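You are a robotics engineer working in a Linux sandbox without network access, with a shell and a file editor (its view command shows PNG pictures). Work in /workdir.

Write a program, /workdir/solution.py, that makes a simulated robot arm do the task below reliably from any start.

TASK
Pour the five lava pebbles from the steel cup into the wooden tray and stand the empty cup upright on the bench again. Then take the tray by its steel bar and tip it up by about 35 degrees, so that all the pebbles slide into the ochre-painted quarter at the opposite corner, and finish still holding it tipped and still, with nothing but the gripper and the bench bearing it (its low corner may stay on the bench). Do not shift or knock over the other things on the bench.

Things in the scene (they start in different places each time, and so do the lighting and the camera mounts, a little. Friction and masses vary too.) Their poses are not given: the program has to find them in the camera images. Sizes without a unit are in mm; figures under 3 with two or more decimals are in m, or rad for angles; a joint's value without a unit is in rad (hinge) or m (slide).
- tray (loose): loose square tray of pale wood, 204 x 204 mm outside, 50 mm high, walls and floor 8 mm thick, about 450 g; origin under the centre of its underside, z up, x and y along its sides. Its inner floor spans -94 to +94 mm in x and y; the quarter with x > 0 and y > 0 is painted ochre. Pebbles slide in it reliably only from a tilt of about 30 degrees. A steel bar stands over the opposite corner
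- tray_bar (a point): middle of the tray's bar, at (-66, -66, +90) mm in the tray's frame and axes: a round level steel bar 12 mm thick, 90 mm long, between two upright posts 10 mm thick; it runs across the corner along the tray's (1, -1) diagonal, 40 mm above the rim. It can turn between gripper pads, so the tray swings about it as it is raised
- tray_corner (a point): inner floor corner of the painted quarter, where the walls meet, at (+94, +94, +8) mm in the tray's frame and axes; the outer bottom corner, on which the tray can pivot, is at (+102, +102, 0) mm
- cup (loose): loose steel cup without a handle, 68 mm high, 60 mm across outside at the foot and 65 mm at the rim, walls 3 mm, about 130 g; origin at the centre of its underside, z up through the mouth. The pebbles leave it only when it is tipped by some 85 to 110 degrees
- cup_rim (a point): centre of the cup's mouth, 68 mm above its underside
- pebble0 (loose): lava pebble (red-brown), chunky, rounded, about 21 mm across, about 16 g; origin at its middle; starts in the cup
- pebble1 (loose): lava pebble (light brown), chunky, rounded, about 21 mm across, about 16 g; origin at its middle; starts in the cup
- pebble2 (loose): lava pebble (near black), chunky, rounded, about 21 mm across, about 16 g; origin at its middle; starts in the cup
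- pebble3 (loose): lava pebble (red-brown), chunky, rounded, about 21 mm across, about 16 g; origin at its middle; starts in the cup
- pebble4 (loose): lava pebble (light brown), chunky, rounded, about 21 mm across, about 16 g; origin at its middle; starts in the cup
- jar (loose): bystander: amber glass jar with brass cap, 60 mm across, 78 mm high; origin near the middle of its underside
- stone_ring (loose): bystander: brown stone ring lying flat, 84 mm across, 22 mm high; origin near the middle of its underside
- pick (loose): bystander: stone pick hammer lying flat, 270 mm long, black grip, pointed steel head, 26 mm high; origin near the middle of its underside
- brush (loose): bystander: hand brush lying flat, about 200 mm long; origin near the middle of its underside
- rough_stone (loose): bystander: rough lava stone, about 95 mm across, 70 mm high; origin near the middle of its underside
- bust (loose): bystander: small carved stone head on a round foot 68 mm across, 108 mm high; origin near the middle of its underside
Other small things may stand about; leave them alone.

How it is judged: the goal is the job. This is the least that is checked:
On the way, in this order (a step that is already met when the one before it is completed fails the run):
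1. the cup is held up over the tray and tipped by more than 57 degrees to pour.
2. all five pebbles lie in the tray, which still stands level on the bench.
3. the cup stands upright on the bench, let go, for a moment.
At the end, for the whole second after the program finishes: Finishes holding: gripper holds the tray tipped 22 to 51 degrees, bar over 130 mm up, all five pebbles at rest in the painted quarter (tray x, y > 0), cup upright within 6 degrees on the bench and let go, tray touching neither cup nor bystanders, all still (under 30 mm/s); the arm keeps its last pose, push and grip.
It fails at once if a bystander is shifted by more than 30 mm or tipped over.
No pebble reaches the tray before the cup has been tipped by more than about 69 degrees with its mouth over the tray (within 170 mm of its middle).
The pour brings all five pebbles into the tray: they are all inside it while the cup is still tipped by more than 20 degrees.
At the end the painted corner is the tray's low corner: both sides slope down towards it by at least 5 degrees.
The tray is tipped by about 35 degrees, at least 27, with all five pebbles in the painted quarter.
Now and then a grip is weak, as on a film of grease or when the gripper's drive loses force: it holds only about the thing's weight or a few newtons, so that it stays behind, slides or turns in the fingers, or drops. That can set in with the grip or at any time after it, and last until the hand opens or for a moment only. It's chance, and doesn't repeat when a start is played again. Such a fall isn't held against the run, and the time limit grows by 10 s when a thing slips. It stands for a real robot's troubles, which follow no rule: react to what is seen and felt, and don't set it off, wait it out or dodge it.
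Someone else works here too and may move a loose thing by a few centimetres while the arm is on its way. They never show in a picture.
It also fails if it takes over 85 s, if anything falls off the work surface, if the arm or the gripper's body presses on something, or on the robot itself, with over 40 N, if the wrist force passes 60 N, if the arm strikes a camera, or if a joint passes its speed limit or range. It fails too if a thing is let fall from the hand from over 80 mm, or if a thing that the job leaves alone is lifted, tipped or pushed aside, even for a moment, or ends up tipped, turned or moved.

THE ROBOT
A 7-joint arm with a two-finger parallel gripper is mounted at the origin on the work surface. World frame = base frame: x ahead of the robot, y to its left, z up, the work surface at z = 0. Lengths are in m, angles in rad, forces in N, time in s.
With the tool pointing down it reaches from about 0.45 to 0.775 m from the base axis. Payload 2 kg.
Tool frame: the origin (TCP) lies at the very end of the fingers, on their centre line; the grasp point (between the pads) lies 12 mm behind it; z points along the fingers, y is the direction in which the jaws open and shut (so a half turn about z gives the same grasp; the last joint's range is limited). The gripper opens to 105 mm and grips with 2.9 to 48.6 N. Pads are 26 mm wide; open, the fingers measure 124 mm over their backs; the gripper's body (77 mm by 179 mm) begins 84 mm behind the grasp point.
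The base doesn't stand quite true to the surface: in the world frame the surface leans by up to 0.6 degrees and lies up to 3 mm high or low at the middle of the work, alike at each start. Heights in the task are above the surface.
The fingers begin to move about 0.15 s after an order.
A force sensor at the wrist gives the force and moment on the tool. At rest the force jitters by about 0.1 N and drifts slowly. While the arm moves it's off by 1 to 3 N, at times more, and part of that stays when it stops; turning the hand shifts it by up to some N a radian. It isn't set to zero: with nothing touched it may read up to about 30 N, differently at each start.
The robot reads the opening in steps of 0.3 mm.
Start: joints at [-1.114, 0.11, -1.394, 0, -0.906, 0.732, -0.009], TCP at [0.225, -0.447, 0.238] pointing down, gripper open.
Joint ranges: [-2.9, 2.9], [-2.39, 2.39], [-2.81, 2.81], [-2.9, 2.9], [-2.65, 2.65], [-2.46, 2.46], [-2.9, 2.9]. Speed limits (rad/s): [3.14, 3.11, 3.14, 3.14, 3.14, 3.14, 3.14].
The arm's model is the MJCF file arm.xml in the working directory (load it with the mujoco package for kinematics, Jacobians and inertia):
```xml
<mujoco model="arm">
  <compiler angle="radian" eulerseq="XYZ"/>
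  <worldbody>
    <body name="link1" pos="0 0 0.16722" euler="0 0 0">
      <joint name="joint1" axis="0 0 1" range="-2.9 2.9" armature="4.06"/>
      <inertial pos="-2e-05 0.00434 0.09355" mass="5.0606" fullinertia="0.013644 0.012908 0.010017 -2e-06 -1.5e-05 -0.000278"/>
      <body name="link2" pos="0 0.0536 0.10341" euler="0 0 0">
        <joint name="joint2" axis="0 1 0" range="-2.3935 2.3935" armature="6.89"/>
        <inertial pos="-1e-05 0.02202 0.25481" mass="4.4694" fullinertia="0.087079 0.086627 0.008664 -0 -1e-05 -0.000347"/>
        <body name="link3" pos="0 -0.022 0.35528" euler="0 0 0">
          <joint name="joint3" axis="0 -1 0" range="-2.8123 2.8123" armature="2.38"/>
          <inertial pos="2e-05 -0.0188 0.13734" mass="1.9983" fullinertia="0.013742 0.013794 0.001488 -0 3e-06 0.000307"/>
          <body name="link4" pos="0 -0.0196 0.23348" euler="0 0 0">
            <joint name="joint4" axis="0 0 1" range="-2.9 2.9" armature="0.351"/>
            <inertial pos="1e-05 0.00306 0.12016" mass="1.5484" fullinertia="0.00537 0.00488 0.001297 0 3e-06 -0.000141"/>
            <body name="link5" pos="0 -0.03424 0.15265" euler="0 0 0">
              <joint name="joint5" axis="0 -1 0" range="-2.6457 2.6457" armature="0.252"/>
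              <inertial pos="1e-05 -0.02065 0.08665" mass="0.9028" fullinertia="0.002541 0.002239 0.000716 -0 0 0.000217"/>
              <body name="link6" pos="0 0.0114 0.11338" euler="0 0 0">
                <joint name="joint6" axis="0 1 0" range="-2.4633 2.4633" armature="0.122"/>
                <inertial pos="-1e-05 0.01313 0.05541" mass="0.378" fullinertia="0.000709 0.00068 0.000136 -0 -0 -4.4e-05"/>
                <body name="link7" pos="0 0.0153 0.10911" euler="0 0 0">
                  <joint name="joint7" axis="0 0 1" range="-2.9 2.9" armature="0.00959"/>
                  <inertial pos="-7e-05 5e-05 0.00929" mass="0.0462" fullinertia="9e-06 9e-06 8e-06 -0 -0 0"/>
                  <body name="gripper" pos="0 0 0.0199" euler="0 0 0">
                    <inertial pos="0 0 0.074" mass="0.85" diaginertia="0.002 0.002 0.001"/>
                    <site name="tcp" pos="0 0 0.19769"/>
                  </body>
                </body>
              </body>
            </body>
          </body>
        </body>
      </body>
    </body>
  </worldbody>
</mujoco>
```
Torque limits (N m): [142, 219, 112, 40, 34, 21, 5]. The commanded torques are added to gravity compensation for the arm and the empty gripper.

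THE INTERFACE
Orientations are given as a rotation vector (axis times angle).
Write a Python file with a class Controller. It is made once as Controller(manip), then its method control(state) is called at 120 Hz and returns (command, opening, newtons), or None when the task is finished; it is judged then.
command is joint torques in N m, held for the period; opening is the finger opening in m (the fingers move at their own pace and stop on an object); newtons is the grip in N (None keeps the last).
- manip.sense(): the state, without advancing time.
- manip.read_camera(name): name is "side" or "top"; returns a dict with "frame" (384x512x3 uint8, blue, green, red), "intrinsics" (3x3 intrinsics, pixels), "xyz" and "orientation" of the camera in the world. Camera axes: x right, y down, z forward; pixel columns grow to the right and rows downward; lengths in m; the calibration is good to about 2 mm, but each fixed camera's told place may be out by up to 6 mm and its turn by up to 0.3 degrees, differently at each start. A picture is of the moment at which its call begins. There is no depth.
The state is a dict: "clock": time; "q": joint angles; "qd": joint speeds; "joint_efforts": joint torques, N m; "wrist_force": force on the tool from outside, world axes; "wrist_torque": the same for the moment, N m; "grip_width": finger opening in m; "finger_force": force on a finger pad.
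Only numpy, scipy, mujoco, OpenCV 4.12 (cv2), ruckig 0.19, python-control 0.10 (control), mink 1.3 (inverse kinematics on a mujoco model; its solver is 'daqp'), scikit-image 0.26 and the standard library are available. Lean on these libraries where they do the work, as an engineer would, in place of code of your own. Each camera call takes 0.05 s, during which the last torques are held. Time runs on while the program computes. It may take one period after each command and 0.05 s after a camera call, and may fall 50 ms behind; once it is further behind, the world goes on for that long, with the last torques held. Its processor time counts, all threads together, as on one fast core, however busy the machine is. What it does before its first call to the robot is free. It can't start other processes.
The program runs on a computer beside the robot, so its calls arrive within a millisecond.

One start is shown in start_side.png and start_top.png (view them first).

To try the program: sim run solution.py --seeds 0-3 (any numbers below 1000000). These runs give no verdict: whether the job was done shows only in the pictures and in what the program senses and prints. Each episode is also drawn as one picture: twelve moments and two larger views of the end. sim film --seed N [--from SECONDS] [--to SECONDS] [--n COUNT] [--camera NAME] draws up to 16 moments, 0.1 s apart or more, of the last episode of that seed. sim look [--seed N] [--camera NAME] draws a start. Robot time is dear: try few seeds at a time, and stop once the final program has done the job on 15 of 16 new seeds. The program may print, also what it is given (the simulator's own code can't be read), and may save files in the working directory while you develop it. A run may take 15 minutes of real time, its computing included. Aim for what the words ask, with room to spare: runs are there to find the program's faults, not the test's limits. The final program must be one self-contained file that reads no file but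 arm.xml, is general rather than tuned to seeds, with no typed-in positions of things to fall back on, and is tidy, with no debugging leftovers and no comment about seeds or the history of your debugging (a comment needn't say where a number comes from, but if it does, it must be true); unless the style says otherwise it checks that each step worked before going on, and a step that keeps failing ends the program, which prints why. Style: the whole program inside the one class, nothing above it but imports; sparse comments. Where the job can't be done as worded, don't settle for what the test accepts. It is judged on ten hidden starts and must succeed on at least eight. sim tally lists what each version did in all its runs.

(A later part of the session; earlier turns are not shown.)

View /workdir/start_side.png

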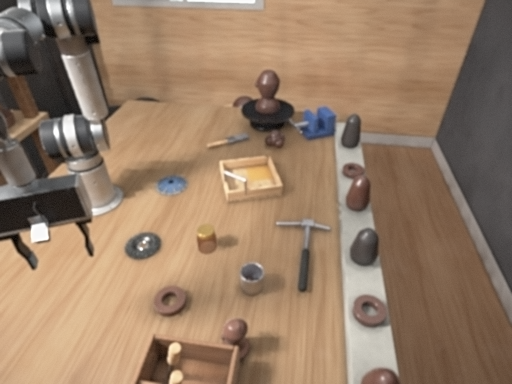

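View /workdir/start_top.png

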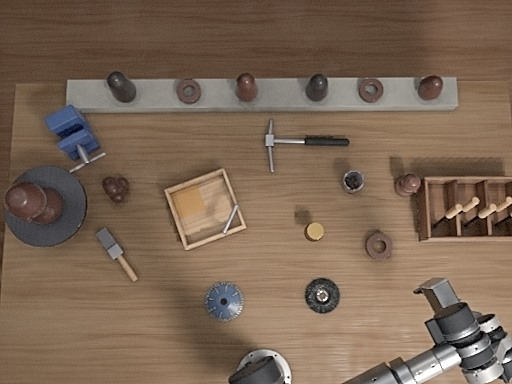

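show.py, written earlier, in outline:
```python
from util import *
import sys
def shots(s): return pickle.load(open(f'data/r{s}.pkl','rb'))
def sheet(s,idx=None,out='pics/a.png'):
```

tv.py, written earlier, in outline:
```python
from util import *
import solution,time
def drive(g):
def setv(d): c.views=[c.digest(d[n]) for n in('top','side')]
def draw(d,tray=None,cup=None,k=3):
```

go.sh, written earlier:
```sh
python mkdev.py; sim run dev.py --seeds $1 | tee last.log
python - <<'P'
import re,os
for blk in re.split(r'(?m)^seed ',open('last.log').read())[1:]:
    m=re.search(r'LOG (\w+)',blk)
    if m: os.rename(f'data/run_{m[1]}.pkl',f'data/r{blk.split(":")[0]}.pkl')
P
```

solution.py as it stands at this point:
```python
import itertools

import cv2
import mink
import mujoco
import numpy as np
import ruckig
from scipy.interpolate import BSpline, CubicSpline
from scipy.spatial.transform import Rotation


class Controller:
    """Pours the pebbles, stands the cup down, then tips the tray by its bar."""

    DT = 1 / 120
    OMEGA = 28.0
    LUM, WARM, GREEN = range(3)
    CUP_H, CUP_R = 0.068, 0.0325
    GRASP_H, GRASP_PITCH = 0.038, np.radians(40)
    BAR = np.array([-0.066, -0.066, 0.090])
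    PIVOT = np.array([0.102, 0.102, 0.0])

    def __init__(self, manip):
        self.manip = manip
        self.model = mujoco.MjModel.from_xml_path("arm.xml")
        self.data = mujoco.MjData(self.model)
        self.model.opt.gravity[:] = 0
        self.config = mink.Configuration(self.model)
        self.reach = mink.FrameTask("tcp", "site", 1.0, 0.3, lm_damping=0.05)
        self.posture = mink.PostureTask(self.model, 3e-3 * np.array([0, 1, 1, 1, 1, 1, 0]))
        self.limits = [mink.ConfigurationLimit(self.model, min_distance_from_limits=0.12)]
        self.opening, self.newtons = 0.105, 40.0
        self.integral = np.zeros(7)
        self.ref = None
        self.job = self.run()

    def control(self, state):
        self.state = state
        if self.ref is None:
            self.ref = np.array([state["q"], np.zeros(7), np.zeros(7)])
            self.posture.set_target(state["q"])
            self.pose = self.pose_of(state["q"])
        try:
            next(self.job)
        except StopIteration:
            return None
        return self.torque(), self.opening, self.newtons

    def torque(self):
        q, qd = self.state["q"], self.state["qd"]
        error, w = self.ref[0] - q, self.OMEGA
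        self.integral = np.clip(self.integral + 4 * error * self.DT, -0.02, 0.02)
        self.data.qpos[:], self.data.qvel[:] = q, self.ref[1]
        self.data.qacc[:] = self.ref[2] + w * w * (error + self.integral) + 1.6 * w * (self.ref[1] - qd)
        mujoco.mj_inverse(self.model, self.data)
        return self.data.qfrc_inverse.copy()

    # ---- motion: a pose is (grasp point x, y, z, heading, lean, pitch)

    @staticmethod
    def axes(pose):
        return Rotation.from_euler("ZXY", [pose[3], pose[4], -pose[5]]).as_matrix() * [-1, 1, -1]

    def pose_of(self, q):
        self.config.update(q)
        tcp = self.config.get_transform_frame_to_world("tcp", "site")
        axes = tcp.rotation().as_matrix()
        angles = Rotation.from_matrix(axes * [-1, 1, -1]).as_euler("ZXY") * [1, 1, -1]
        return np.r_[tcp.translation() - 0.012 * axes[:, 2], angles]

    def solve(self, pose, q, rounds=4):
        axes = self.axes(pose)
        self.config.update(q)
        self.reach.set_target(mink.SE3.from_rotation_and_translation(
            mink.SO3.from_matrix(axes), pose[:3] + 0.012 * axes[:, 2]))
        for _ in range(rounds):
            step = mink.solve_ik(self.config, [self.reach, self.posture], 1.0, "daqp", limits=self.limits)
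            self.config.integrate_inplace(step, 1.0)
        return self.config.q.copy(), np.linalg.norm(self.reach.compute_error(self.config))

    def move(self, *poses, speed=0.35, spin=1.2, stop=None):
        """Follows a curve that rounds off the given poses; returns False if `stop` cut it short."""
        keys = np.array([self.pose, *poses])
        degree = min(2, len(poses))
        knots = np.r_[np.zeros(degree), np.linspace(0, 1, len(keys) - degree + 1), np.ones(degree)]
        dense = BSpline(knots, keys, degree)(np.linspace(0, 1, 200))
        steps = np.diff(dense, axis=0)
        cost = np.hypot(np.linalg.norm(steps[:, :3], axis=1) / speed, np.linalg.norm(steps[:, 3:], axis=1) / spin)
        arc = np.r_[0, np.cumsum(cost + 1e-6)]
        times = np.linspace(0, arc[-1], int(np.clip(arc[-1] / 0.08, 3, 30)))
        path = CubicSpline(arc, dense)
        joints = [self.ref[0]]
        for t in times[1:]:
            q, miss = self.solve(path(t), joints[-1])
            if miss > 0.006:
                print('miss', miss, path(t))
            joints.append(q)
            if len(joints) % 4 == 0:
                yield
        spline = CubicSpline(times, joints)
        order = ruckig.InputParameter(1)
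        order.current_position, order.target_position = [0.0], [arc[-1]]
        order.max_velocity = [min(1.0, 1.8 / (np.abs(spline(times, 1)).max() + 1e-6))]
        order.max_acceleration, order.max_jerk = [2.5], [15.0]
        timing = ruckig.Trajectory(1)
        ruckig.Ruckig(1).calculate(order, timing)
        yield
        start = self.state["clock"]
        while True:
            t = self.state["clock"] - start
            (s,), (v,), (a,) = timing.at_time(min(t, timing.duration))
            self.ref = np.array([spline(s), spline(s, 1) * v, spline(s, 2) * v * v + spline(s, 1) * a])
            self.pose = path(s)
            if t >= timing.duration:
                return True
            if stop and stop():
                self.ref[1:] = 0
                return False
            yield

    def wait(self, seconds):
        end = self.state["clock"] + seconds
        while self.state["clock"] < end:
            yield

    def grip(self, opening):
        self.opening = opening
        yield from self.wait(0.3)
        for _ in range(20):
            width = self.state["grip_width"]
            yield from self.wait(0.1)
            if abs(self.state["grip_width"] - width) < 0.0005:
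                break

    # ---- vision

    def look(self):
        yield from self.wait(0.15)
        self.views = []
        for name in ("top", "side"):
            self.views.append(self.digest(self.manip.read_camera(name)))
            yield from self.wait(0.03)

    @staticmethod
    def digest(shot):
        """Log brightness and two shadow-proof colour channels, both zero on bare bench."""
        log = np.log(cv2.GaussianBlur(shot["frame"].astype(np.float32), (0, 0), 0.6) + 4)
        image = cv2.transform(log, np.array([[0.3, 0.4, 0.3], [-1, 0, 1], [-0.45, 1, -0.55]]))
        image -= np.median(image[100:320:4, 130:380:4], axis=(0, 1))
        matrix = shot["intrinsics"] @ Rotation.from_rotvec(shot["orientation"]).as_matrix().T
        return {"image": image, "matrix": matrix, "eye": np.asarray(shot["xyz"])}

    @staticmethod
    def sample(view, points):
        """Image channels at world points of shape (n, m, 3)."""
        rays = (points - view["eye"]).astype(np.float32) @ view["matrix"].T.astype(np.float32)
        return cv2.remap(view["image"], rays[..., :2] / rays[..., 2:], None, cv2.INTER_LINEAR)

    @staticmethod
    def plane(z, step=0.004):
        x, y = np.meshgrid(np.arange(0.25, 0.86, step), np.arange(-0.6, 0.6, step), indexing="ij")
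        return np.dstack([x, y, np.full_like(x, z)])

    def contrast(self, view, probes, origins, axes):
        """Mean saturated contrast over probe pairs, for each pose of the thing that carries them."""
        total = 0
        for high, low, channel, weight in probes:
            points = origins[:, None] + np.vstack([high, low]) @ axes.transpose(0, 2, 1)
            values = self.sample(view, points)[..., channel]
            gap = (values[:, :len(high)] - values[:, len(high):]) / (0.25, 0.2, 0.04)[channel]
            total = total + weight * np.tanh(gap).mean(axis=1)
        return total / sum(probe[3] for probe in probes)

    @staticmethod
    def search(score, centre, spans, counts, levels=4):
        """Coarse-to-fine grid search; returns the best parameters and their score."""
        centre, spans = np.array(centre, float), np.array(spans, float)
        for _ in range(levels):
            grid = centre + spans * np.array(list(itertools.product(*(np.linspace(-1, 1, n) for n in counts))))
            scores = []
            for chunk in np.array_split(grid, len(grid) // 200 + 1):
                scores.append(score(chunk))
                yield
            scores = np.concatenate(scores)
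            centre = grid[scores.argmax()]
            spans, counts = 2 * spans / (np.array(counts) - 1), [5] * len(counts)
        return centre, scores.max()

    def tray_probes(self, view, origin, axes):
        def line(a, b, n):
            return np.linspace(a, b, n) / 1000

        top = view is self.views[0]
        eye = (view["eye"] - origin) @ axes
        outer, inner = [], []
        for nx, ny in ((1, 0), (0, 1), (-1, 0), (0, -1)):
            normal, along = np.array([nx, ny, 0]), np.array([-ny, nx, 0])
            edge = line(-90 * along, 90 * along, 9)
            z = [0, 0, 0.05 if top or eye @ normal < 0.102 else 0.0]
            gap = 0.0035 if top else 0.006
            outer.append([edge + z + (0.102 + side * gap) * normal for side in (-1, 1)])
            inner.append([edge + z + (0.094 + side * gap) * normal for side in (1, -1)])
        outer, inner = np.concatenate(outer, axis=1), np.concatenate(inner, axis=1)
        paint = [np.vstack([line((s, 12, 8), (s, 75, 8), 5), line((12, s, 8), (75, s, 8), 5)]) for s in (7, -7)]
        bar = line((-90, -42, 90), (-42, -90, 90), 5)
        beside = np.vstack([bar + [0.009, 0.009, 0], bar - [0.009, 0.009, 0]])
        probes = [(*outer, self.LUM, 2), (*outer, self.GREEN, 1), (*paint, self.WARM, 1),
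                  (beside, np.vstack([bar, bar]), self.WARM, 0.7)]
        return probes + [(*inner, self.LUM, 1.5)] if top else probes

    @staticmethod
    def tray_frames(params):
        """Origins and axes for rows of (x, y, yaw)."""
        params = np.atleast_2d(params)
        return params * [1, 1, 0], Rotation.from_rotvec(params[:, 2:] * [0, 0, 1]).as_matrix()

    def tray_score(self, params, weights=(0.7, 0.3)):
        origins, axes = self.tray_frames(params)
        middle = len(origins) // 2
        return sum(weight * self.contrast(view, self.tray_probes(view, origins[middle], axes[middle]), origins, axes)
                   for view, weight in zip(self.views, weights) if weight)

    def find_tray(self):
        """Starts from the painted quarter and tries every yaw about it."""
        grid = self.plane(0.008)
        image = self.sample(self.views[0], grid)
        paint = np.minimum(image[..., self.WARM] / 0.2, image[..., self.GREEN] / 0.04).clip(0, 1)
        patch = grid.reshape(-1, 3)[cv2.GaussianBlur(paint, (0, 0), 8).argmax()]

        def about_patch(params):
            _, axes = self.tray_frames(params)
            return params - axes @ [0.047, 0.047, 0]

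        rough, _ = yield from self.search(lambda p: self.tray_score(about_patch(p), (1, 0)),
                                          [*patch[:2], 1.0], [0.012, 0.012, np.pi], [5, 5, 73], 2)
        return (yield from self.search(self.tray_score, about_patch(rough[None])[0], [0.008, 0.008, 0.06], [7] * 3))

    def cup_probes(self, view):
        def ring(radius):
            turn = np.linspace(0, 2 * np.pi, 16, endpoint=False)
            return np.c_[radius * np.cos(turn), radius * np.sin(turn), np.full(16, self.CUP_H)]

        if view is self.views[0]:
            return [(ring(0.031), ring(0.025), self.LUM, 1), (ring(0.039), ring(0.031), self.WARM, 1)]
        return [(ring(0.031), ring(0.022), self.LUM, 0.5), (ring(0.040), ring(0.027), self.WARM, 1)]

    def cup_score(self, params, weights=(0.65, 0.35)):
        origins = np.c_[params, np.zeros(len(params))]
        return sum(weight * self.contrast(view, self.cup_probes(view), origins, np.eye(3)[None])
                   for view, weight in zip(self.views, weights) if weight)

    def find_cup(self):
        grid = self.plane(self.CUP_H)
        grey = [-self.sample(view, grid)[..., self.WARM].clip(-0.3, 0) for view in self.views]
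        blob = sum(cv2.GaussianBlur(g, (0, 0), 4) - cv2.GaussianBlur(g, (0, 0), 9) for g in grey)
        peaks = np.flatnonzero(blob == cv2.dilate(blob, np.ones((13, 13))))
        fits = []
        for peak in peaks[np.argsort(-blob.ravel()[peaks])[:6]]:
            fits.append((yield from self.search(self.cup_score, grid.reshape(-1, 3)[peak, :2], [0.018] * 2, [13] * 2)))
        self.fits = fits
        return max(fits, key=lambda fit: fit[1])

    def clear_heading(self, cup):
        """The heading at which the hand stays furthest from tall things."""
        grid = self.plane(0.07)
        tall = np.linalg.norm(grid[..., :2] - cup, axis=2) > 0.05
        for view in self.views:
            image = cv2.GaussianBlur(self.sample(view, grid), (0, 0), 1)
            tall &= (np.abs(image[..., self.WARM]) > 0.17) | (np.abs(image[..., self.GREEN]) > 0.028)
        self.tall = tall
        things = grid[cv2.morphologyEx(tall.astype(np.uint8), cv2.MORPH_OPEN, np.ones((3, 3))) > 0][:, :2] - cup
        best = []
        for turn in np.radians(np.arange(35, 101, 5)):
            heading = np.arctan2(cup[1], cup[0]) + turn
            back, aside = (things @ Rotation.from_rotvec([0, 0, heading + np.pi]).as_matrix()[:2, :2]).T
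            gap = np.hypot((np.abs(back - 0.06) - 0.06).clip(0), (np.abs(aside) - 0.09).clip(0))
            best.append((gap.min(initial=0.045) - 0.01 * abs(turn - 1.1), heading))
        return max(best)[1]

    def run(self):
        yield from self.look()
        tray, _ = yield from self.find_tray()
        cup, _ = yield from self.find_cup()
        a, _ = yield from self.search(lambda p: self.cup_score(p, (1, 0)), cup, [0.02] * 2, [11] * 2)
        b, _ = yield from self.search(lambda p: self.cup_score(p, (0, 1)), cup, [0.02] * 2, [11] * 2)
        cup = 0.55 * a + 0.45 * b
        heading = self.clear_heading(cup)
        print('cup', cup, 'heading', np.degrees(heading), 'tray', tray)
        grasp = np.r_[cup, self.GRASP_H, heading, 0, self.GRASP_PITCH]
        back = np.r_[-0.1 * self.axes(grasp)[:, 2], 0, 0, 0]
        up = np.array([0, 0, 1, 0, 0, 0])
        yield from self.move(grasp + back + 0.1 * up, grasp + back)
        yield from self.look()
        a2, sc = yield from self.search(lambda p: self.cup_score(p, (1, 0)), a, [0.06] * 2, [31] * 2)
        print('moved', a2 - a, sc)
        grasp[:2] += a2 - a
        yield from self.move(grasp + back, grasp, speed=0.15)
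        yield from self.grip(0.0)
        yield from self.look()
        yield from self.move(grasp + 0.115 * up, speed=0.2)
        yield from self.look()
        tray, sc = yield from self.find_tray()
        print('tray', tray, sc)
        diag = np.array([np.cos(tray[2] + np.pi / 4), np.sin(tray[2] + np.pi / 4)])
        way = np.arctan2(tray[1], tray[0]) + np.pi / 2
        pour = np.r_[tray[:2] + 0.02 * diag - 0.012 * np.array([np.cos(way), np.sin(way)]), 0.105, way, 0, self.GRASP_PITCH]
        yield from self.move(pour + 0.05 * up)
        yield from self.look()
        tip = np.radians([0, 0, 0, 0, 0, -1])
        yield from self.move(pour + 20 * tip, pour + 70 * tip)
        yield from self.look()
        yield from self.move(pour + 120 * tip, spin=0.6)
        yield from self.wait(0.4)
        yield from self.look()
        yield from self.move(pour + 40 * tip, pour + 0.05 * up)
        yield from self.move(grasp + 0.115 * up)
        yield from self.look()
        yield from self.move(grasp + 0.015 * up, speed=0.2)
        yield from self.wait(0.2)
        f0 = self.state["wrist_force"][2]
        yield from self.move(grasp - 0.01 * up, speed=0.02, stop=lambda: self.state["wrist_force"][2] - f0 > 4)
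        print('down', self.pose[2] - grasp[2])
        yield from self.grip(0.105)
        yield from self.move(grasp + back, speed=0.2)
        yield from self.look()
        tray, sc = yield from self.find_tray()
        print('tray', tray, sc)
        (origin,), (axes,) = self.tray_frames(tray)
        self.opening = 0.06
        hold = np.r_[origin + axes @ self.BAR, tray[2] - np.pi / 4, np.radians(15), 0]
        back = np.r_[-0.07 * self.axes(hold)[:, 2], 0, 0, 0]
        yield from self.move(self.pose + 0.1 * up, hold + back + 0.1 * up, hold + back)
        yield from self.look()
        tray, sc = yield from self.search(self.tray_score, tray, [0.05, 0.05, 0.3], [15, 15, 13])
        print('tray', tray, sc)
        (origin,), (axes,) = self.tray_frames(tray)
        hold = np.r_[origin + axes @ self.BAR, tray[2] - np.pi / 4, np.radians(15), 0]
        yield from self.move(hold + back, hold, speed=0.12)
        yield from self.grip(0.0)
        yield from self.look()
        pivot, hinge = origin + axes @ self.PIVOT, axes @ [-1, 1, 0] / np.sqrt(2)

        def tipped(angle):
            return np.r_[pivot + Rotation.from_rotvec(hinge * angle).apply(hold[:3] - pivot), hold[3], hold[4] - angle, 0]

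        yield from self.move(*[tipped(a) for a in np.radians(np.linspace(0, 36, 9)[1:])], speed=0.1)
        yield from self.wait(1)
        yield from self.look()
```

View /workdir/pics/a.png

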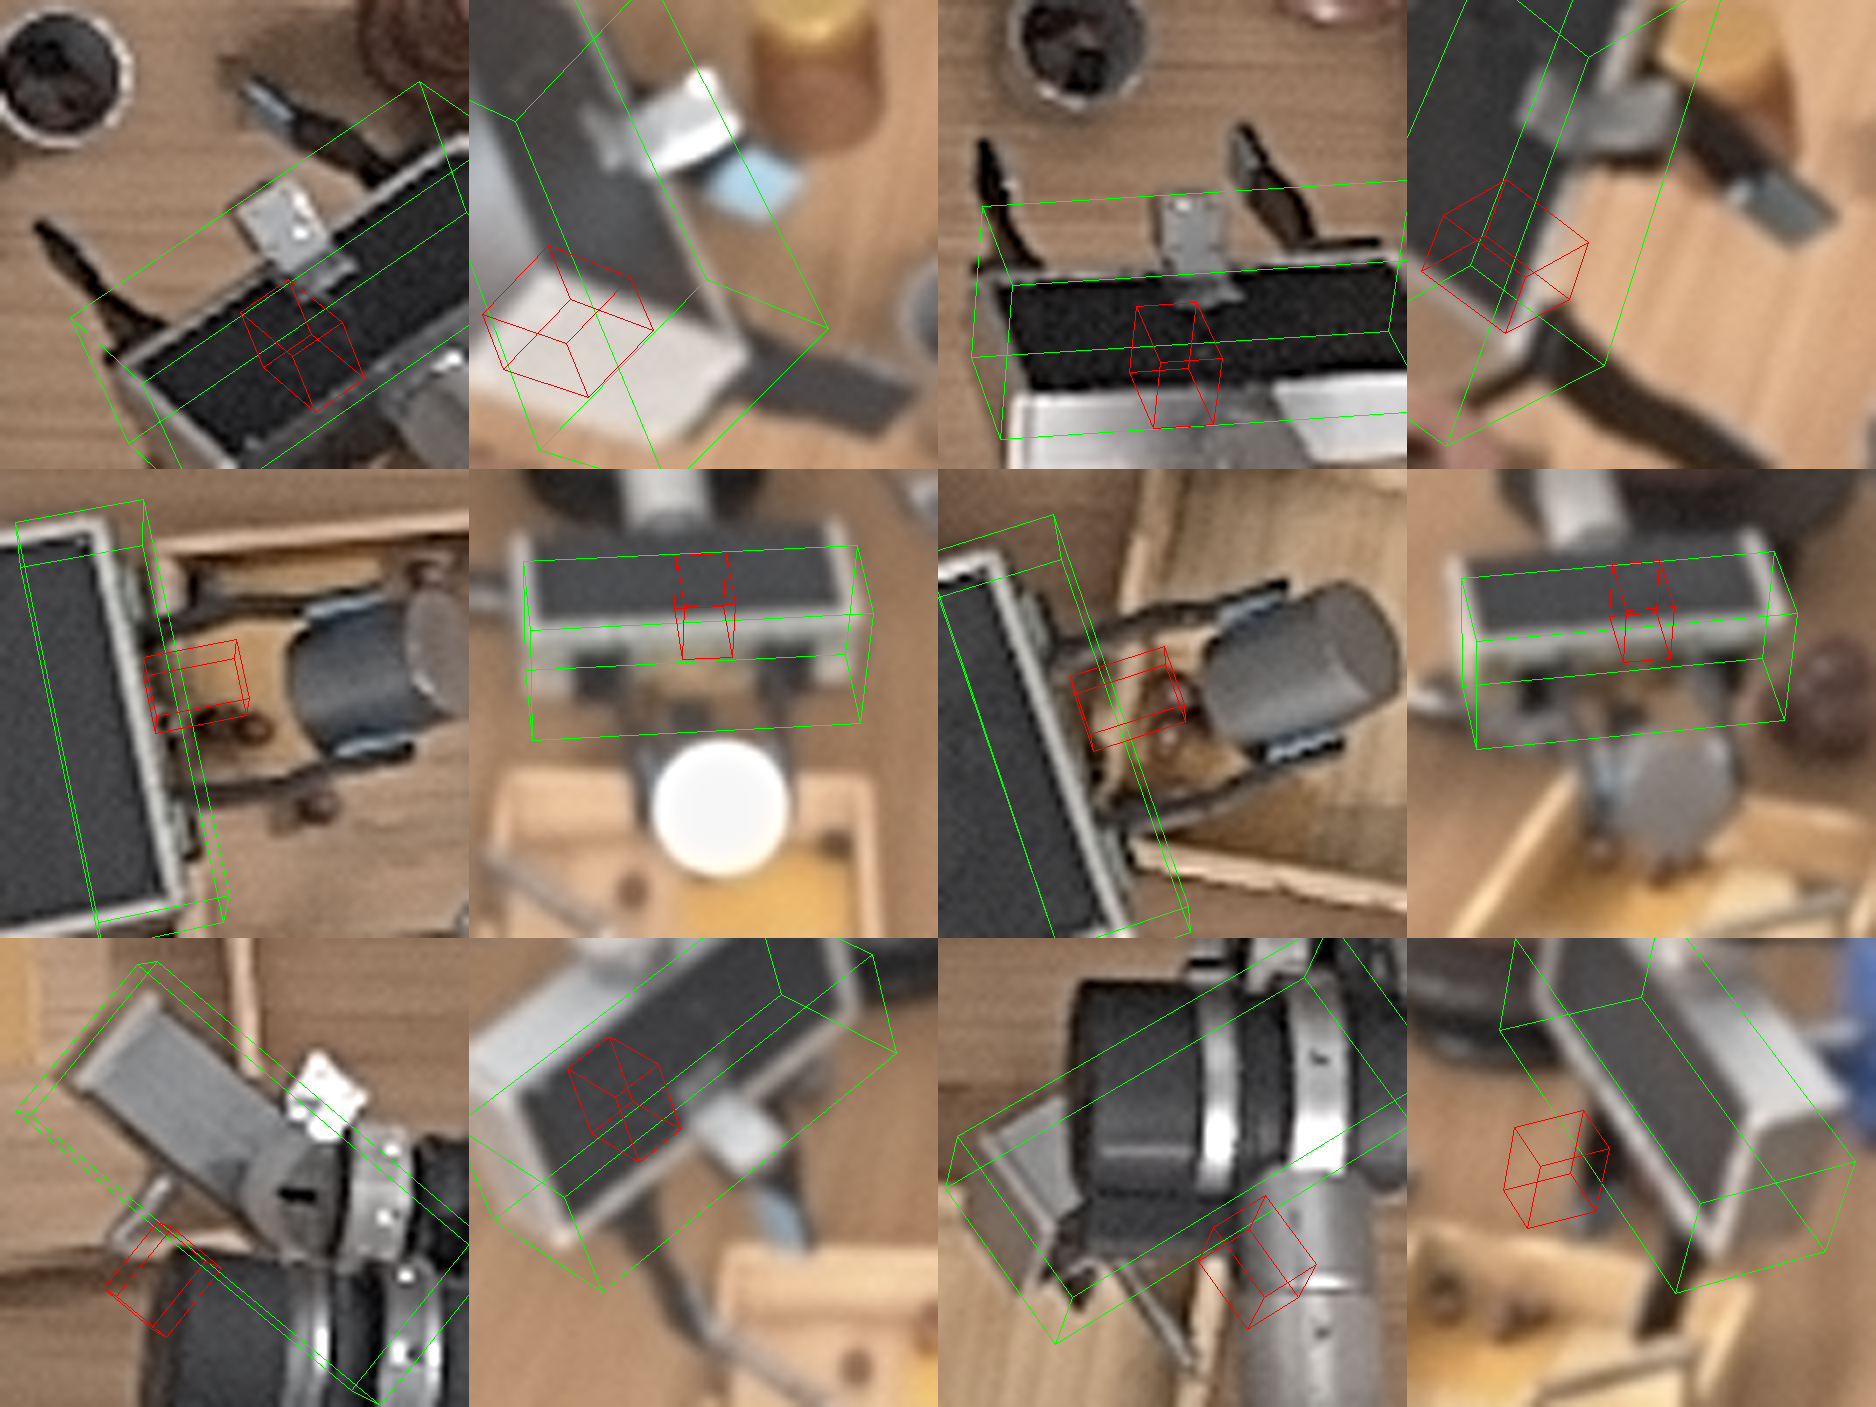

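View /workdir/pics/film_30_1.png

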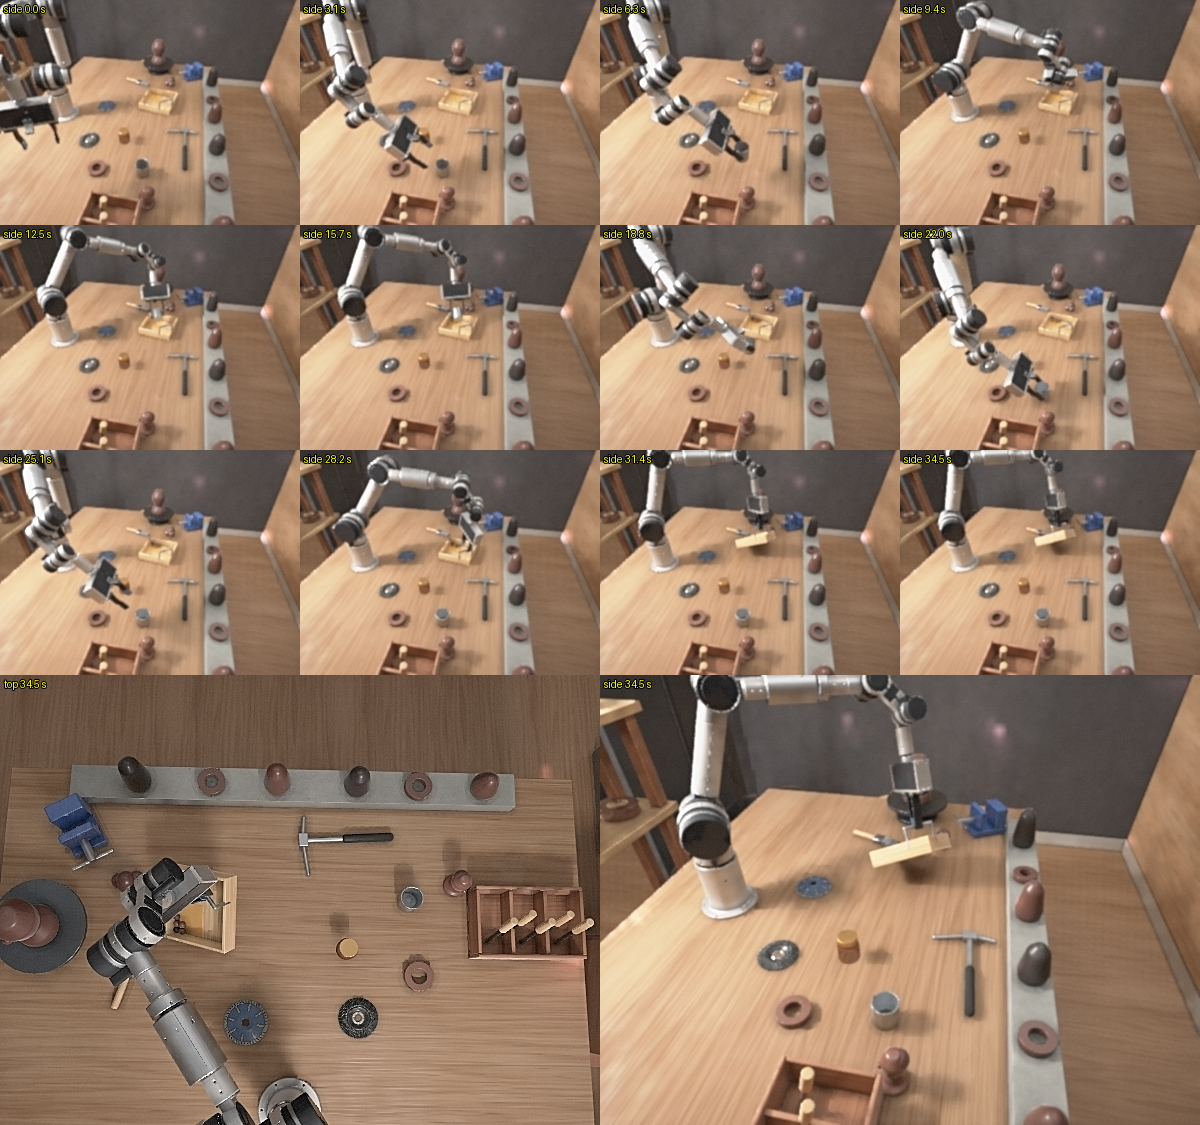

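```bash
cd /workdir; cat > tf.py <<'E'
from show import *
from tv import *
import mujoco
X=[];Y=[]
for s in(0,1):
    S,L=shots(s); I=np.zeros(7); qdr=np.gradient(L[:,8:15],L[:,0],axis=0); M=np.zeros((7,7))
    for l,v in zip(L,qdr):
        e=l[8:15]-l[1:8]; I=np.clip(I+4*e/120,-.02,.02); c.data.qpos[:]=l[1:8]; c.data.qvel[:]=0; c.data.qacc[:]=784*(e+I)+1.6*28*(v-l[29:36]); mujoco.mj_inverse(c.model,c.data)
        X.append(l[29:36]);Y.append(c.data.qfrc_inverse.copy())
X=np.array(X);Y=np.array(Y)
for j in range(7):
    k=abs(X[:,j])>.05; print(j,np.linalg.lstsq(np.c_[np.sign(X[k,j]),X[k,j],np.ones(k.sum())],Y[k,j])[0])
print(np.unique(np.diff(L[:,0]).round(3),return_counts=True))
ims=[]
for s in(0,1):
  for i in(8,11):
    d=shots(s)[0][i]; setv(d); u=proj(d['top'],[.58,.2,0]).astype(int); sl=np.s_[u[1]-55:u[1]+55,u[0]-55:u[0]+55]
    F=c.views[0]['image'][sl]
    ims+=[d['top']['frame'][sl]]+[cv2.cvtColor(np.clip(128+F[...,k]*g,0,255).astype('u1'),cv2.COLOR_GRAY2BGR) for k,g in enumerate((130,220,900))]
cv2.imwrite('pics/a.png',cv2.resize(grid(ims,4),None,fx=4,fy=4,interpolation=cv2.INTER_CUBIC))
E
python tf.py
```

View /workdir/pics/a.png

```text
0 [ 8.4393  6.2329 -0.0134]
1 [12.6668  7.7454 -0.7349]
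2 [6.8498 5.5756 0.4948]
3 [2.6421 1.3216 0.0239]
4 [ 1.6481  0.033  -0.0075]
5 [1.2623 0.4474 0.082 ]
6 [ 0.2462  0.221  -0.0011]
(array([0.008, 0.058]), array([3814,   24]))
```

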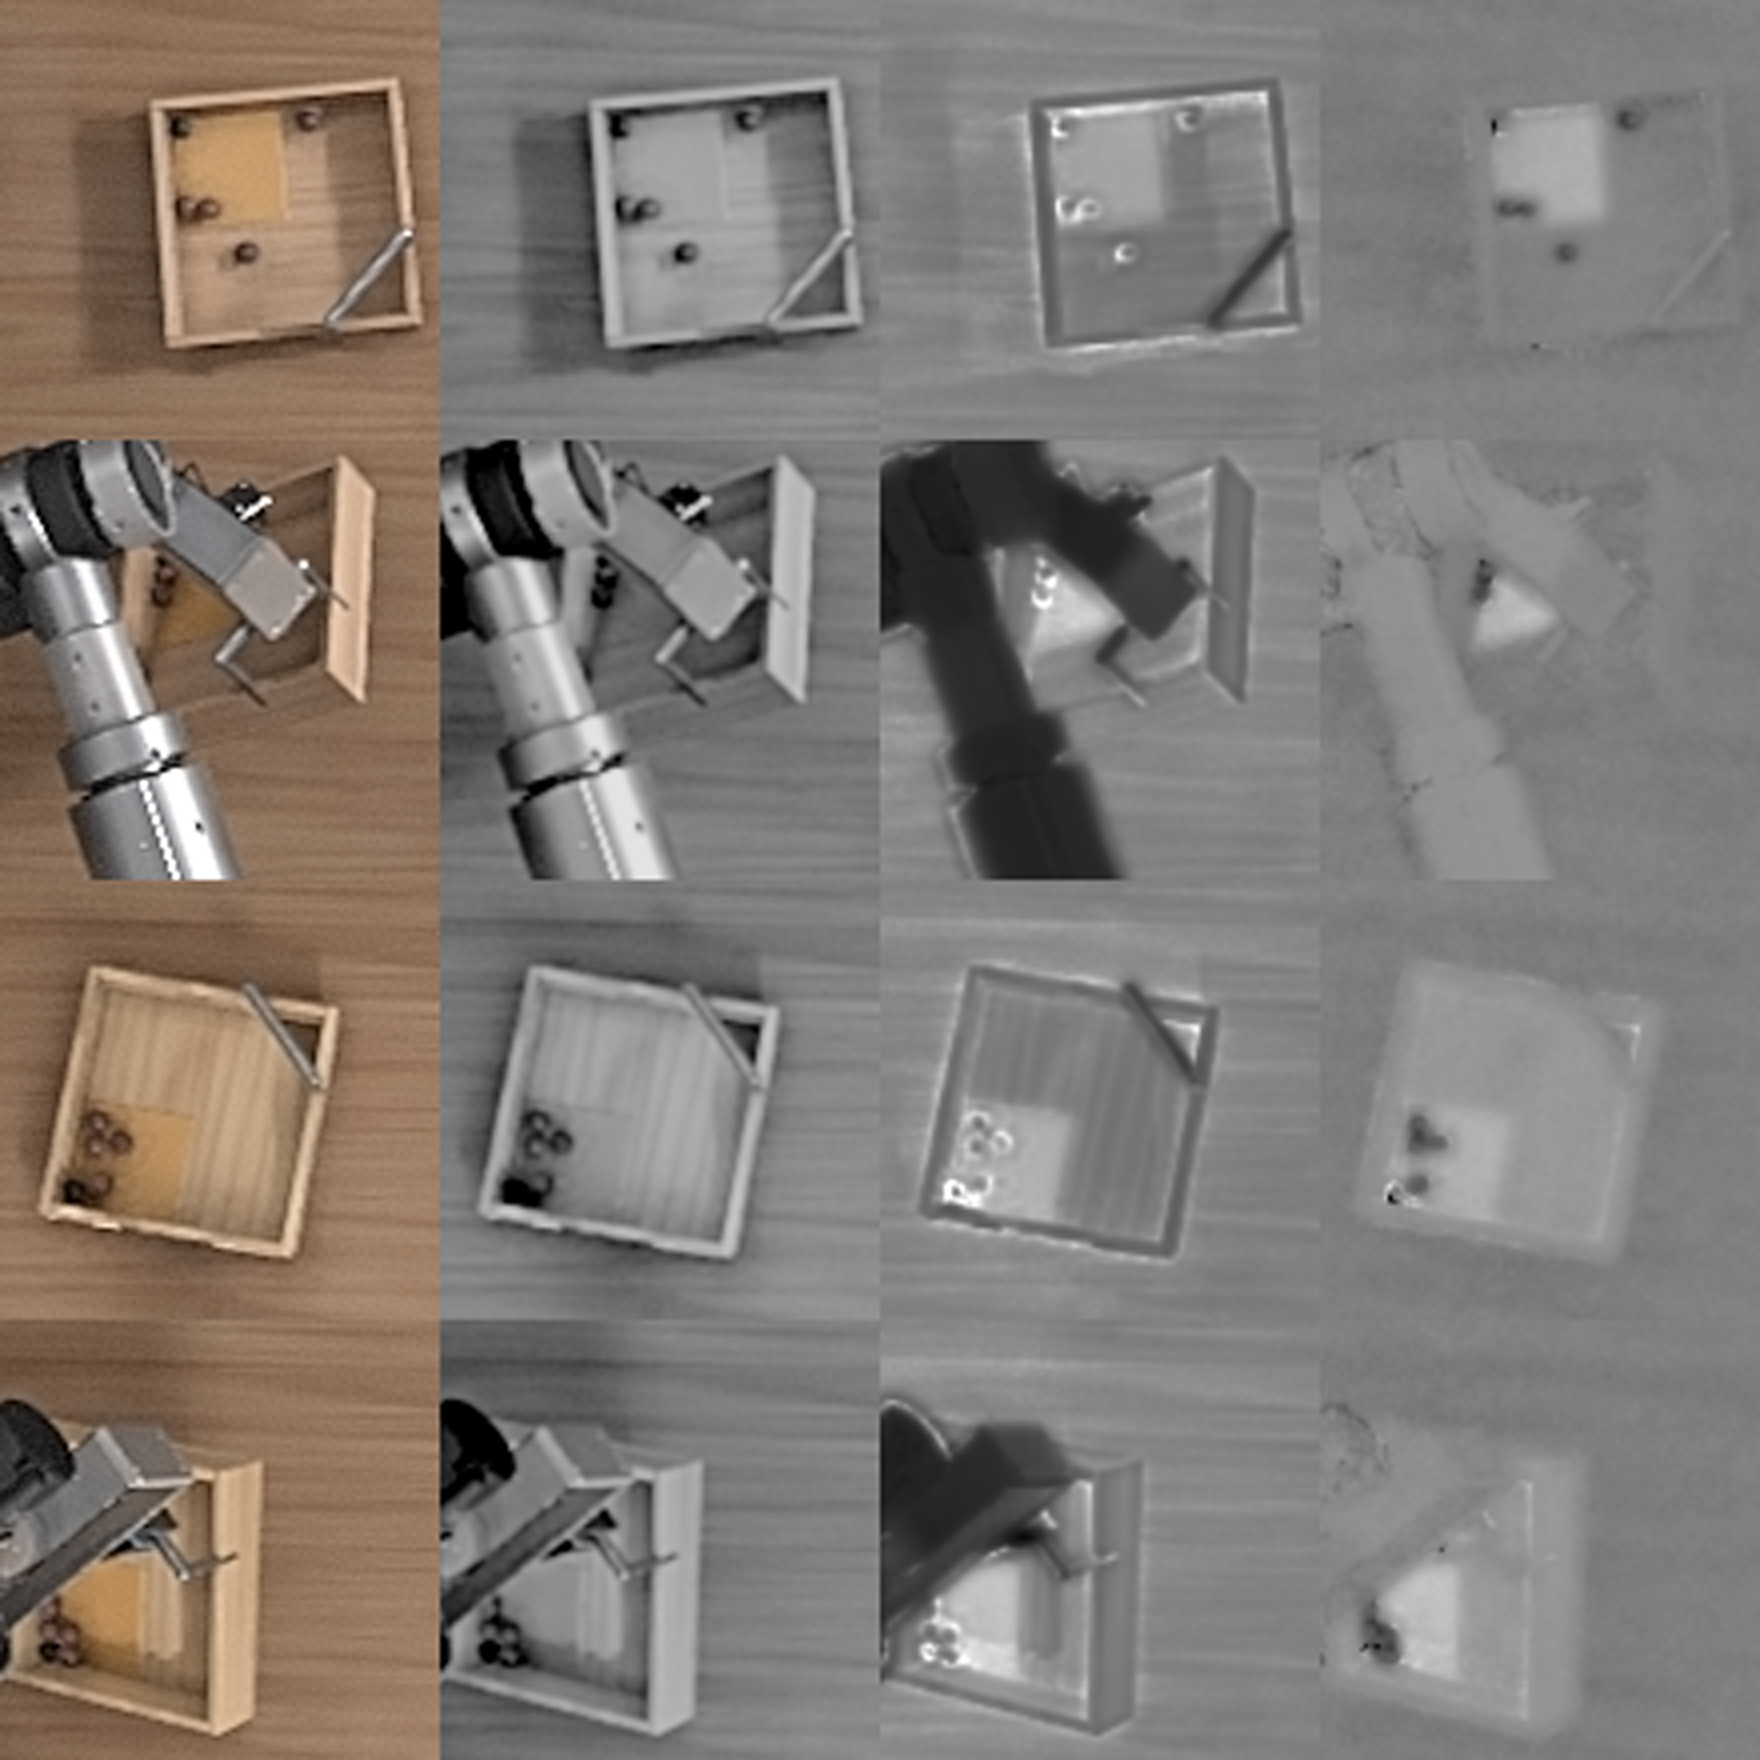

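```bash
cd /workdir; python - <<'E'
s=open('solution.py').read()
s=s.replace('''    DT = 1 / 120
    OMEGA = 28.0
''','''    class Setback(Exception):
        """A step did not work out and may be tried again."""

    DT = 1 / 120
    OMEGA = 28.0
    DRY_FRICTION = np.array([6.5, 10.0, 5.5, 2.1, 1.3, 1.0, 0.2])
    VISCOUS_FRICTION = np.array([5.0, 6.0, 4.5, 1.0, 0.1, 0.4, 0.18])
    UP = np.array([0, 0, 1, 0, 0, 0])
    PITCH = np.array([0, 0, 0, 0, 0, 1])
''').replace("0.038, np.radians(40)","0.033, np.radians(40)")
s=s.replace('''        return self.data.qfrc_inverse.copy()
''','''        friction = self.DRY_FRICTION * np.tanh(self.ref[1] / 0.02) + self.VISCOUS_FRICTION * self.ref[1]
        return self.data.qfrc_inverse + friction
''')
s=s.replace('''        self.ref = None
''','''        self.ref = None
        self.held = None
        self.eye_shifts = np.zeros((2, 3))
''')
s=s.replace('''            self.pose = self.pose_of(state["q"])
''','''            self.pose = self.park = self.pose_of(state["q"])
''')
s=s.replace('''                print('miss', miss, path(t))
''','''                raise self.Setback("the path is out of reach")
''')
a=s.index('        start = self.state["clock"]\n'); b=s.index('    def wait(')
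s=s[:a]+'''
        def follow(s, v, a):
            self.ref = np.array([spline(s), spline(s, 1) * v, spline(s, 2) * v * v + spline(s, 1) * a])
            self.pose = path(s)

        start = self.state["clock"]
        while True:
            t = self.state["clock"] - start
            (s,), (v,), (a,) = timing.at_time(min(t, timing.duration))
            follow(s, v, a)
            if t >= timing.duration:
                return True
            if self.dropped() or (stop and stop()):
                break
            yield
        for v in np.linspace(v, 0, int(0.25 * np.abs(self.ref[1]).max() / self.DT) + 1, endpoint=False):
            s = min(s + v * self.DT, arc[-1])
            follow(s, v, 0)
            yield
        follow(s, 0, 0)
        self.check_hold()
        return False

    def feel(self, *poses, speed, force):
        """Moves until the wrist force changes by `force`; returns True on contact."""
        yield from self.wait(0.1)
        rest = self.state["wrist_force"].copy()
        return not (yield from self.move(
            *poses, speed=speed, stop=lambda: np.linalg.norm(self.state["wrist_force"] - rest) > force))

    def backed(self, pose, distance):
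        return pose - distance * np.r_[self.axes(pose)[:, 2], 0, 0, 0]

    def dropped(self):
        return self.held is not None and self.state["grip_width"] < self.held[1] - 0.006

    def check_hold(self):
        if self.dropped():
            name, self.held = self.held[0], None
            raise self.Setback(f"the {name} slipped out of the fingers")

    def take(self, name, narrowest, widest):
        yield from self.grip(0.0)
        width = self.state["grip_width"]
        if not narrowest < width < widest:
            raise self.Setback(f"the fingers did not close on the {name} ({width * 1000:.0f} mm)")
        self.held = (name, width)

'''+s[b:]
s=s.replace('''        for name in ("top", "side"):
            self.views.append(self.digest(self.manip.read_camera(name)))
''','''        for name, shift in zip(("top", "side"), self.eye_shifts):
            self.views.append(self.digest(self.manip.read_camera(name)))
            self.views[-1]["eye"] += shift
''').replace('np.asarray(shot["xyz"])','np.array(shot["xyz"])')
a=s.index('    def clear_heading(')
s=s[:a]+'''    def align_cameras(self, cup):
        """Splits the cameras' disagreement about the cup between them."""
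        top, _ = yield from self.search(lambda p: self.cup_score(p, (1, 0)), cup, [0.02] * 2, [11] * 2)
        side, _ = yield from self.search(lambda p: self.cup_score(p, (0, 1)), cup, [0.02] * 2, [11] * 2)
        self.eye_shifts = np.outer([0.45, -0.55], np.r_[side - top, 0])
        for view, shift in zip(self.views, self.eye_shifts):
            view["eye"] += shift

    def tall_things(self):
        """Points 70 mm up behind which neither camera sees bare bench."""
        grid = self.plane(0.07)
        tall = np.ones(grid.shape[:2], np.uint8)
        for view in self.views:
            image = cv2.GaussianBlur(self.sample(view, grid), (0, 0), 1)
            tall &= (np.abs(image[..., self.WARM]) > 0.17) | (np.abs(image[..., self.GREEN]) > 0.028)
        return grid[cv2.morphologyEx(tall, cv2.MORPH_OPEN, np.ones((3, 3))) > 0][:, :2]

    def cup_grasp(self, cup):
        """A slanted grasp, from the side on which the hand stays furthest from tall things."""
        options = []
        for turn in np.radians(np.arange(35, 101, 5)):
            heading = np.arctan2(cup[1], cup[0]) + turn
            back, aside = ((self.obstacles - cup) @ Rotation.from_euler("z", heading + np.pi).as_matrix()[:2, :2]).T
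            gap = np.hypot((np.abs(back - 0.06) - 0.06).clip(0), (np.abs(aside) - 0.09).clip(0))
            options.append((gap.min(initial=0.045) - 0.01 * abs(turn - 1.1), heading))
        return np.r_[cup, self.GRASP_H, max(options)[1], 0, self.GRASP_PITCH]

    def track_cup(self, cup):
        cup, score = yield from self.search(self.cup_score, cup, [0.07] * 2, [36] * 2)
        print(' track cup', cup, score)
        if score < 0.35:
            raise self.Setback("lost sight of the cup")
        return cup

    def track_tray(self):
        tray, score = yield from self.search(self.tray_score, self.tray, [0.06, 0.06, 0.36], [17, 17, 13])
        print(' track tray', tray, score)
        if score < 0.3:
            raise self.Setback("lost sight of the tray")
        self.tray = tray

    # ---- the job

    def travel(self, pose):
        height = max(self.pose[2], pose[2], 0.2)
        yield from self.move(*[np.r_[p[:2], height, p[3:]] for p in (self.pose, pose)], pose, speed=0.45, spin=1.5)

    def survey(self):
        yield from self.look()
        cup, score = yield from self.find_cup()
        yield from self.align_cameras(cup)
        self.home, _ = yield from self.find_cup()
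        self.tray, score = yield from self.find_tray()
        things = self.tall_things()
        self.obstacles = things[np.linalg.norm(things - self.home, axis=1) > 0.055]

    def pick_cup(self):
        cup, score = yield from self.find_cup()
        print(' find cup', cup, score)
        if score < 0.45:
            raise self.Setback("no upright cup in sight")
        for _ in range(4):
            grasp = self.cup_grasp(cup)
            yield from self.travel(self.backed(grasp, 0.1))
            yield from self.look()
            cup = yield from self.track_cup(cup)
            if np.linalg.norm(cup - grasp[:2]) < 0.01:
                break
        grasp[:2] = cup
        if (yield from self.feel(self.backed(grasp, 0.08), grasp, speed=0.12, force=8)):
            raise self.Setback("touched something on the way to the cup")
        yield from self.look()
        yield from self.track_cup(cup)
        yield from self.take("cup", 0.058, 0.068)
        return grasp

    def pour_pose(self):
        way = np.arctan2(self.tray[1], self.tray[0]) + np.pi / 2
        (origin,), (axes,) = self.tray_frames(self.tray)
        spot = origin + axes @ [0.018, 0.018, 0.1] - 0.015 * np.array([np.cos(way), np.sin(way), 0])
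        return np.r_[spot, way, 0, self.GRASP_PITCH]

    def empty_cup(self):
        grasp = yield from self.pick_cup()
        high = grasp + 0.115 * self.UP
        above = np.r_[self.pour_pose()[:2], high[2], self.pour_pose()[3:]]
        yield from self.move(high - 0.03 * self.UP, high, (high + above) / 2, above, speed=0.4)
        yield from self.look()
        yield from self.track_tray()
        pour = self.pour_pose()
        yield from self.move(pour - 0.3 * self.PITCH, pour - np.radians(75) * self.PITCH)
        yield from self.move(pour - np.radians(120) * self.PITCH + 0.008 * self.UP, spin=0.55)
        yield from self.wait(0.4)
        yield from self.move(pour - 0.7 * self.PITCH + 0.03 * self.UP, above, (high + above) / 2, high, high - 0.03 * self.UP,
                             grasp + 0.04 * self.UP, speed=0.4, spin=1.5)
        yield from self.look()
        yield from self.feel(grasp - 0.012 * self.UP, speed=0.035, force=4)
        print(' down', self.pose[2] - grasp[2])
        self.held = None
        yield from self.grip(0.105)
        yield from self.move(self.backed(self.pose, 0.1), speed=0.2)
        yield from self.look()
        yield from self.track_cup(grasp[:2])

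    def bar_grasp(self):
        (origin,), (axes,) = self.tray_frames(self.tray)
        heading = self.tray[2] - np.pi / 4
        pose = np.r_[origin + axes @ self.BAR, heading, np.radians(32), 0]
        return self.backed(pose, -0.003)

    def tip_tray(self):
        yield from self.track_tray()
        self.opening = 0.052
        for _ in range(4):
            planned = self.bar_grasp()
            yield from self.travel(self.backed(planned, 0.07))
            yield from self.look()
            yield from self.track_tray()
            grasp = self.bar_grasp()
            if np.linalg.norm(grasp[:3] - planned[:3]) < 0.01:
                break
        if (yield from self.feel(self.backed(grasp, 0.055), grasp, speed=0.1, force=8)):
            raise self.Setback("touched something on the way to the bar")
        yield from self.take("bar", 0.009, 0.015)
        (origin,), (axes,) = self.tray_frames(self.tray)
        pivot, hinge = origin + axes @ self.PIVOT, axes @ [-1, 1, 0] / np.sqrt(2)

        def tipped(angle):
            return np.r_[pivot + Rotation.from_rotvec(hinge * angle).apply(grasp[:3] - pivot), grasp[3:] - [0, angle, 0]]

        yield from self.move(*[tipped(a) for a in np.radians(np.linspace(0, 36, 9)[1:])], speed=0.1)
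        yield from self.wait(0.8)
        yield from self.look()
        self.check_hold()

    def withdraw(self):
        self.held = None
        yield from self.look()
        yield from self.grip(min(0.105, self.state["grip_width"] + 0.04))
        yield from self.move(self.backed(self.pose, 0.07), speed=0.2)
        self.opening = 0.105
        yield from self.travel(self.park)
        yield from self.look()

    def run(self):
        yield from self.survey()
        for step in (self.empty_cup, self.tip_tray):
            for tries_left in range(3, -1, -1):
                try:
                    yield from step()
                    break
                except self.Setback as setback:
                    print(f"{self.state['clock']:.1f} s: {setback}")
                    if not tries_left:
                        print("giving up")
                        return
                yield from self.withdraw()
'''
open('solution.py','w').write(s)
E
time sh go.sh 2-9
```

```text
seed 2: ran (29.87 s)
  peaks (forces smoothed over 0.04 s; joint_speed as a share of its limit): {'wrist_N': 11.47, 'joint_speed': 0.57}; upsets: ['tray was moved 19 mm at 7.3 s']
  printed:
     find cup [ 0.4673 -0.1809] 0.8436192
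     track cup [ 0.4673 -0.1809] 0.8341397
     track cup [ 0.4683 -0.1804] 0.7067964
     track tray [0.5806 0.1285 0.3405] 0.48155504
     down -0.0008278647549097018
     track cup [ 0.4683 -0.1819] 0.7594503
     track tray [0.5816 0.1294 0.3405] 0.7003957
     track tray [0.5806 0.1294 0.3405] 0.6192722
    LOG 1ad891
seed 3: ran (30.06 s)
  peaks (forces smoothed over 0.04 s; joint_speed as a share of its limit): {'wrist_N': 21.31, 'joint_speed': 0.52}; upsets: ['tray was moved 25 mm at 7.3 s']
  printed:
     find cup [ 0.6004 -0.337 ] 0.87608075
     track cup [ 0.6004 -0.337 ] 0.87543285
     track cup [ 0.6004 -0.336 ] 0.76420784
     track tray [0.5173 0.158  0.9077] 0.5236526
     down -0.0002457760545467799
     track cup [ 0.6029 -0.3415] 0.8529984
     track tray [0.5173 0.1589 0.9002] 0.699905
     track tray [0.5173 0.1589 0.9002] 0.6138246
    LOG 2ef269
seed 4: ran (29.67 s)
  peaks (forces smoothed over 0.04 s; joint_speed as a share of its limit): {'wrist_N': 11.11, 'joint_speed': 0.57}
  printed:
     find cup [ 0.4808 -0.1605] 0.82275945
     track cup [ 0.4808 -0.1605] 0.8162691
     track cup [ 0.4818 -0.16  ] 0.7550539
     track tray [0.6127 0.1549 1.4238] 0.35786167
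     down -0.0005339041286742327
     track cup [ 0.4818 -0.162 ] 0.7451142
     track tray [0.6136 0.1568 1.4163] 0.56226707
     track tray [0.6136 0.1568 1.4163] 0.55596215
    LOG 2b042c
seed 5: ran (29.75 s)
  peaks (forces smoothed over 0.04 s; joint_speed as a share of its limit): {'wrist_N': 19.15, 'joint_speed': 0.57}
  printed:
     find cup [ 0.423  -0.1592] 0.7552057
     track cup [ 0.4235 -0.1617] 0.65112543
     track cup [ 0.4225 -0.1577] 0.5401883
     track tray [0.5991 0.1951 0.4864] 0.4360869
     down 0.0010688811905611925
     track cup [ 0.424  -0.1497] 0.5967747
     track tray [0.5981 0.197  0.4789] 0.6620632
     track tray [0.5981 0.197  0.4789] 0.55670255
    LOG 51b41b
seed 6: ran (29.31 s)
  peaks (forces smoothed over 0.04 s; joint_speed as a share of its limit): {'wrist_N': 8.18, 'joint_speed': 0.57}
  printed:
     find cup [ 0.4911 -0.1392] 0.82353556
     track cup [ 0.4911 -0.1387] 0.77870184
     track cup [ 0.4911 -0.1382] 0.6983918
     track tray [0.5759 0.1545 0.6273] 0.39590597
     down -0.0005362371495176571
     track cup [ 0.4936 -0.1392] 0.7034696
     track tray [0.5759 0.1536 0.6198] 0.6245141
     track tray [0.5759 0.1536 0.6198] 0.547902
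    LOG 0475b5
seed 7: ran (30.5 s)
  peaks (forces smoothed over 0.04 s; joint_speed as a share of its limit): {'wrist_N': 15.0, 'joint_speed': 0.56}
  printed:
     find cup [ 0.6034 -0.309 ] 0.8652729
     track cup [ 0.6034 -0.309 ] 0.8620816
     track cup [ 0.6039 -0.308 ] 0.75346124
     track tray [0.5807 0.2032 0.3566] 0.43139777
     down 0.0012135284828357976
     track cup [ 0.6034 -0.3105] 0.8506669
     track tray [0.5807 0.207  0.4016] 0.6564976
     track tray [0.5797 0.207  0.3866] 0.5586529
    LOG c17345
seed 8: ran (29.87 s)
  peaks (forces smoothed over 0.04 s; joint_speed as a share of its limit): {'wrist_N': 25.58, 'joint_speed': 0.56}; upsets: ['tray was moved 16 mm at 7.6 s']
  printed:
     find cup [ 0.4803 -0.1657] 0.8291514
     track cup [ 0.4803 -0.1657] 0.82842004
     track cup [ 0.4808 -0.1657] 0.77725685
     track tray [0.5597 0.222  1.187 ] 0.37828663
     down -0.0005339041286744617
     track cup [ 0.4848 -0.1717] 0.75752556
     track tray [0.5616 0.222  1.1945] 0.61925423
     track tray [0.5616 0.222  1.1945] 0.5942411
    LOG 6e25f8
seed 9: ran (29.02 s)
  peaks (forces smoothed over 0.04 s; joint_speed as a share of its limit): {'wrist_N': 6.76, 'joint_speed': 0.57}; upsets: ['tray was moved 22 mm at 7.4 s']
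  printed:
     find cup [ 0.471  -0.1162] 0.8140906
     track cup [ 0.471  -0.1162] 0.7311298
     track cup [ 0.471  -0.1147] 0.614894
     track tray [0.5869 0.1359 1.1545] 0.42031372
     down -0.00024577605454707135
     track cup [ 0.473  -0.1167] 0.60369724
     track tray [0.5878 0.1369 1.162 ] 0.55754286
     track tray [0.5878 0.1369 1.1695] 0.5128818
    LOG 577ea8
seed 2 drawn, picture: /workdir/pics/film_38_2.png
seed 3 drawn, picture: /workdir/pics/film_38_3.png
seed 4 drawn, picture: /workdir/pics/film_38_4.png
seed 5 drawn, picture: /workdir/pics/film_38_5.png
seed 6 drawn, picture: /workdir/pics/film_38_6.png
seed 7 drawn, picture: /workdir/pics/film_38_7.png
seed 8 drawn, picture: /workdir/pics/film_38_8.png
seed 9 drawn, picture: /workdir/pics/film_38_9.png
8 run

real	1m46.792s
user	0m0.051s
sys	0m0.023s
```

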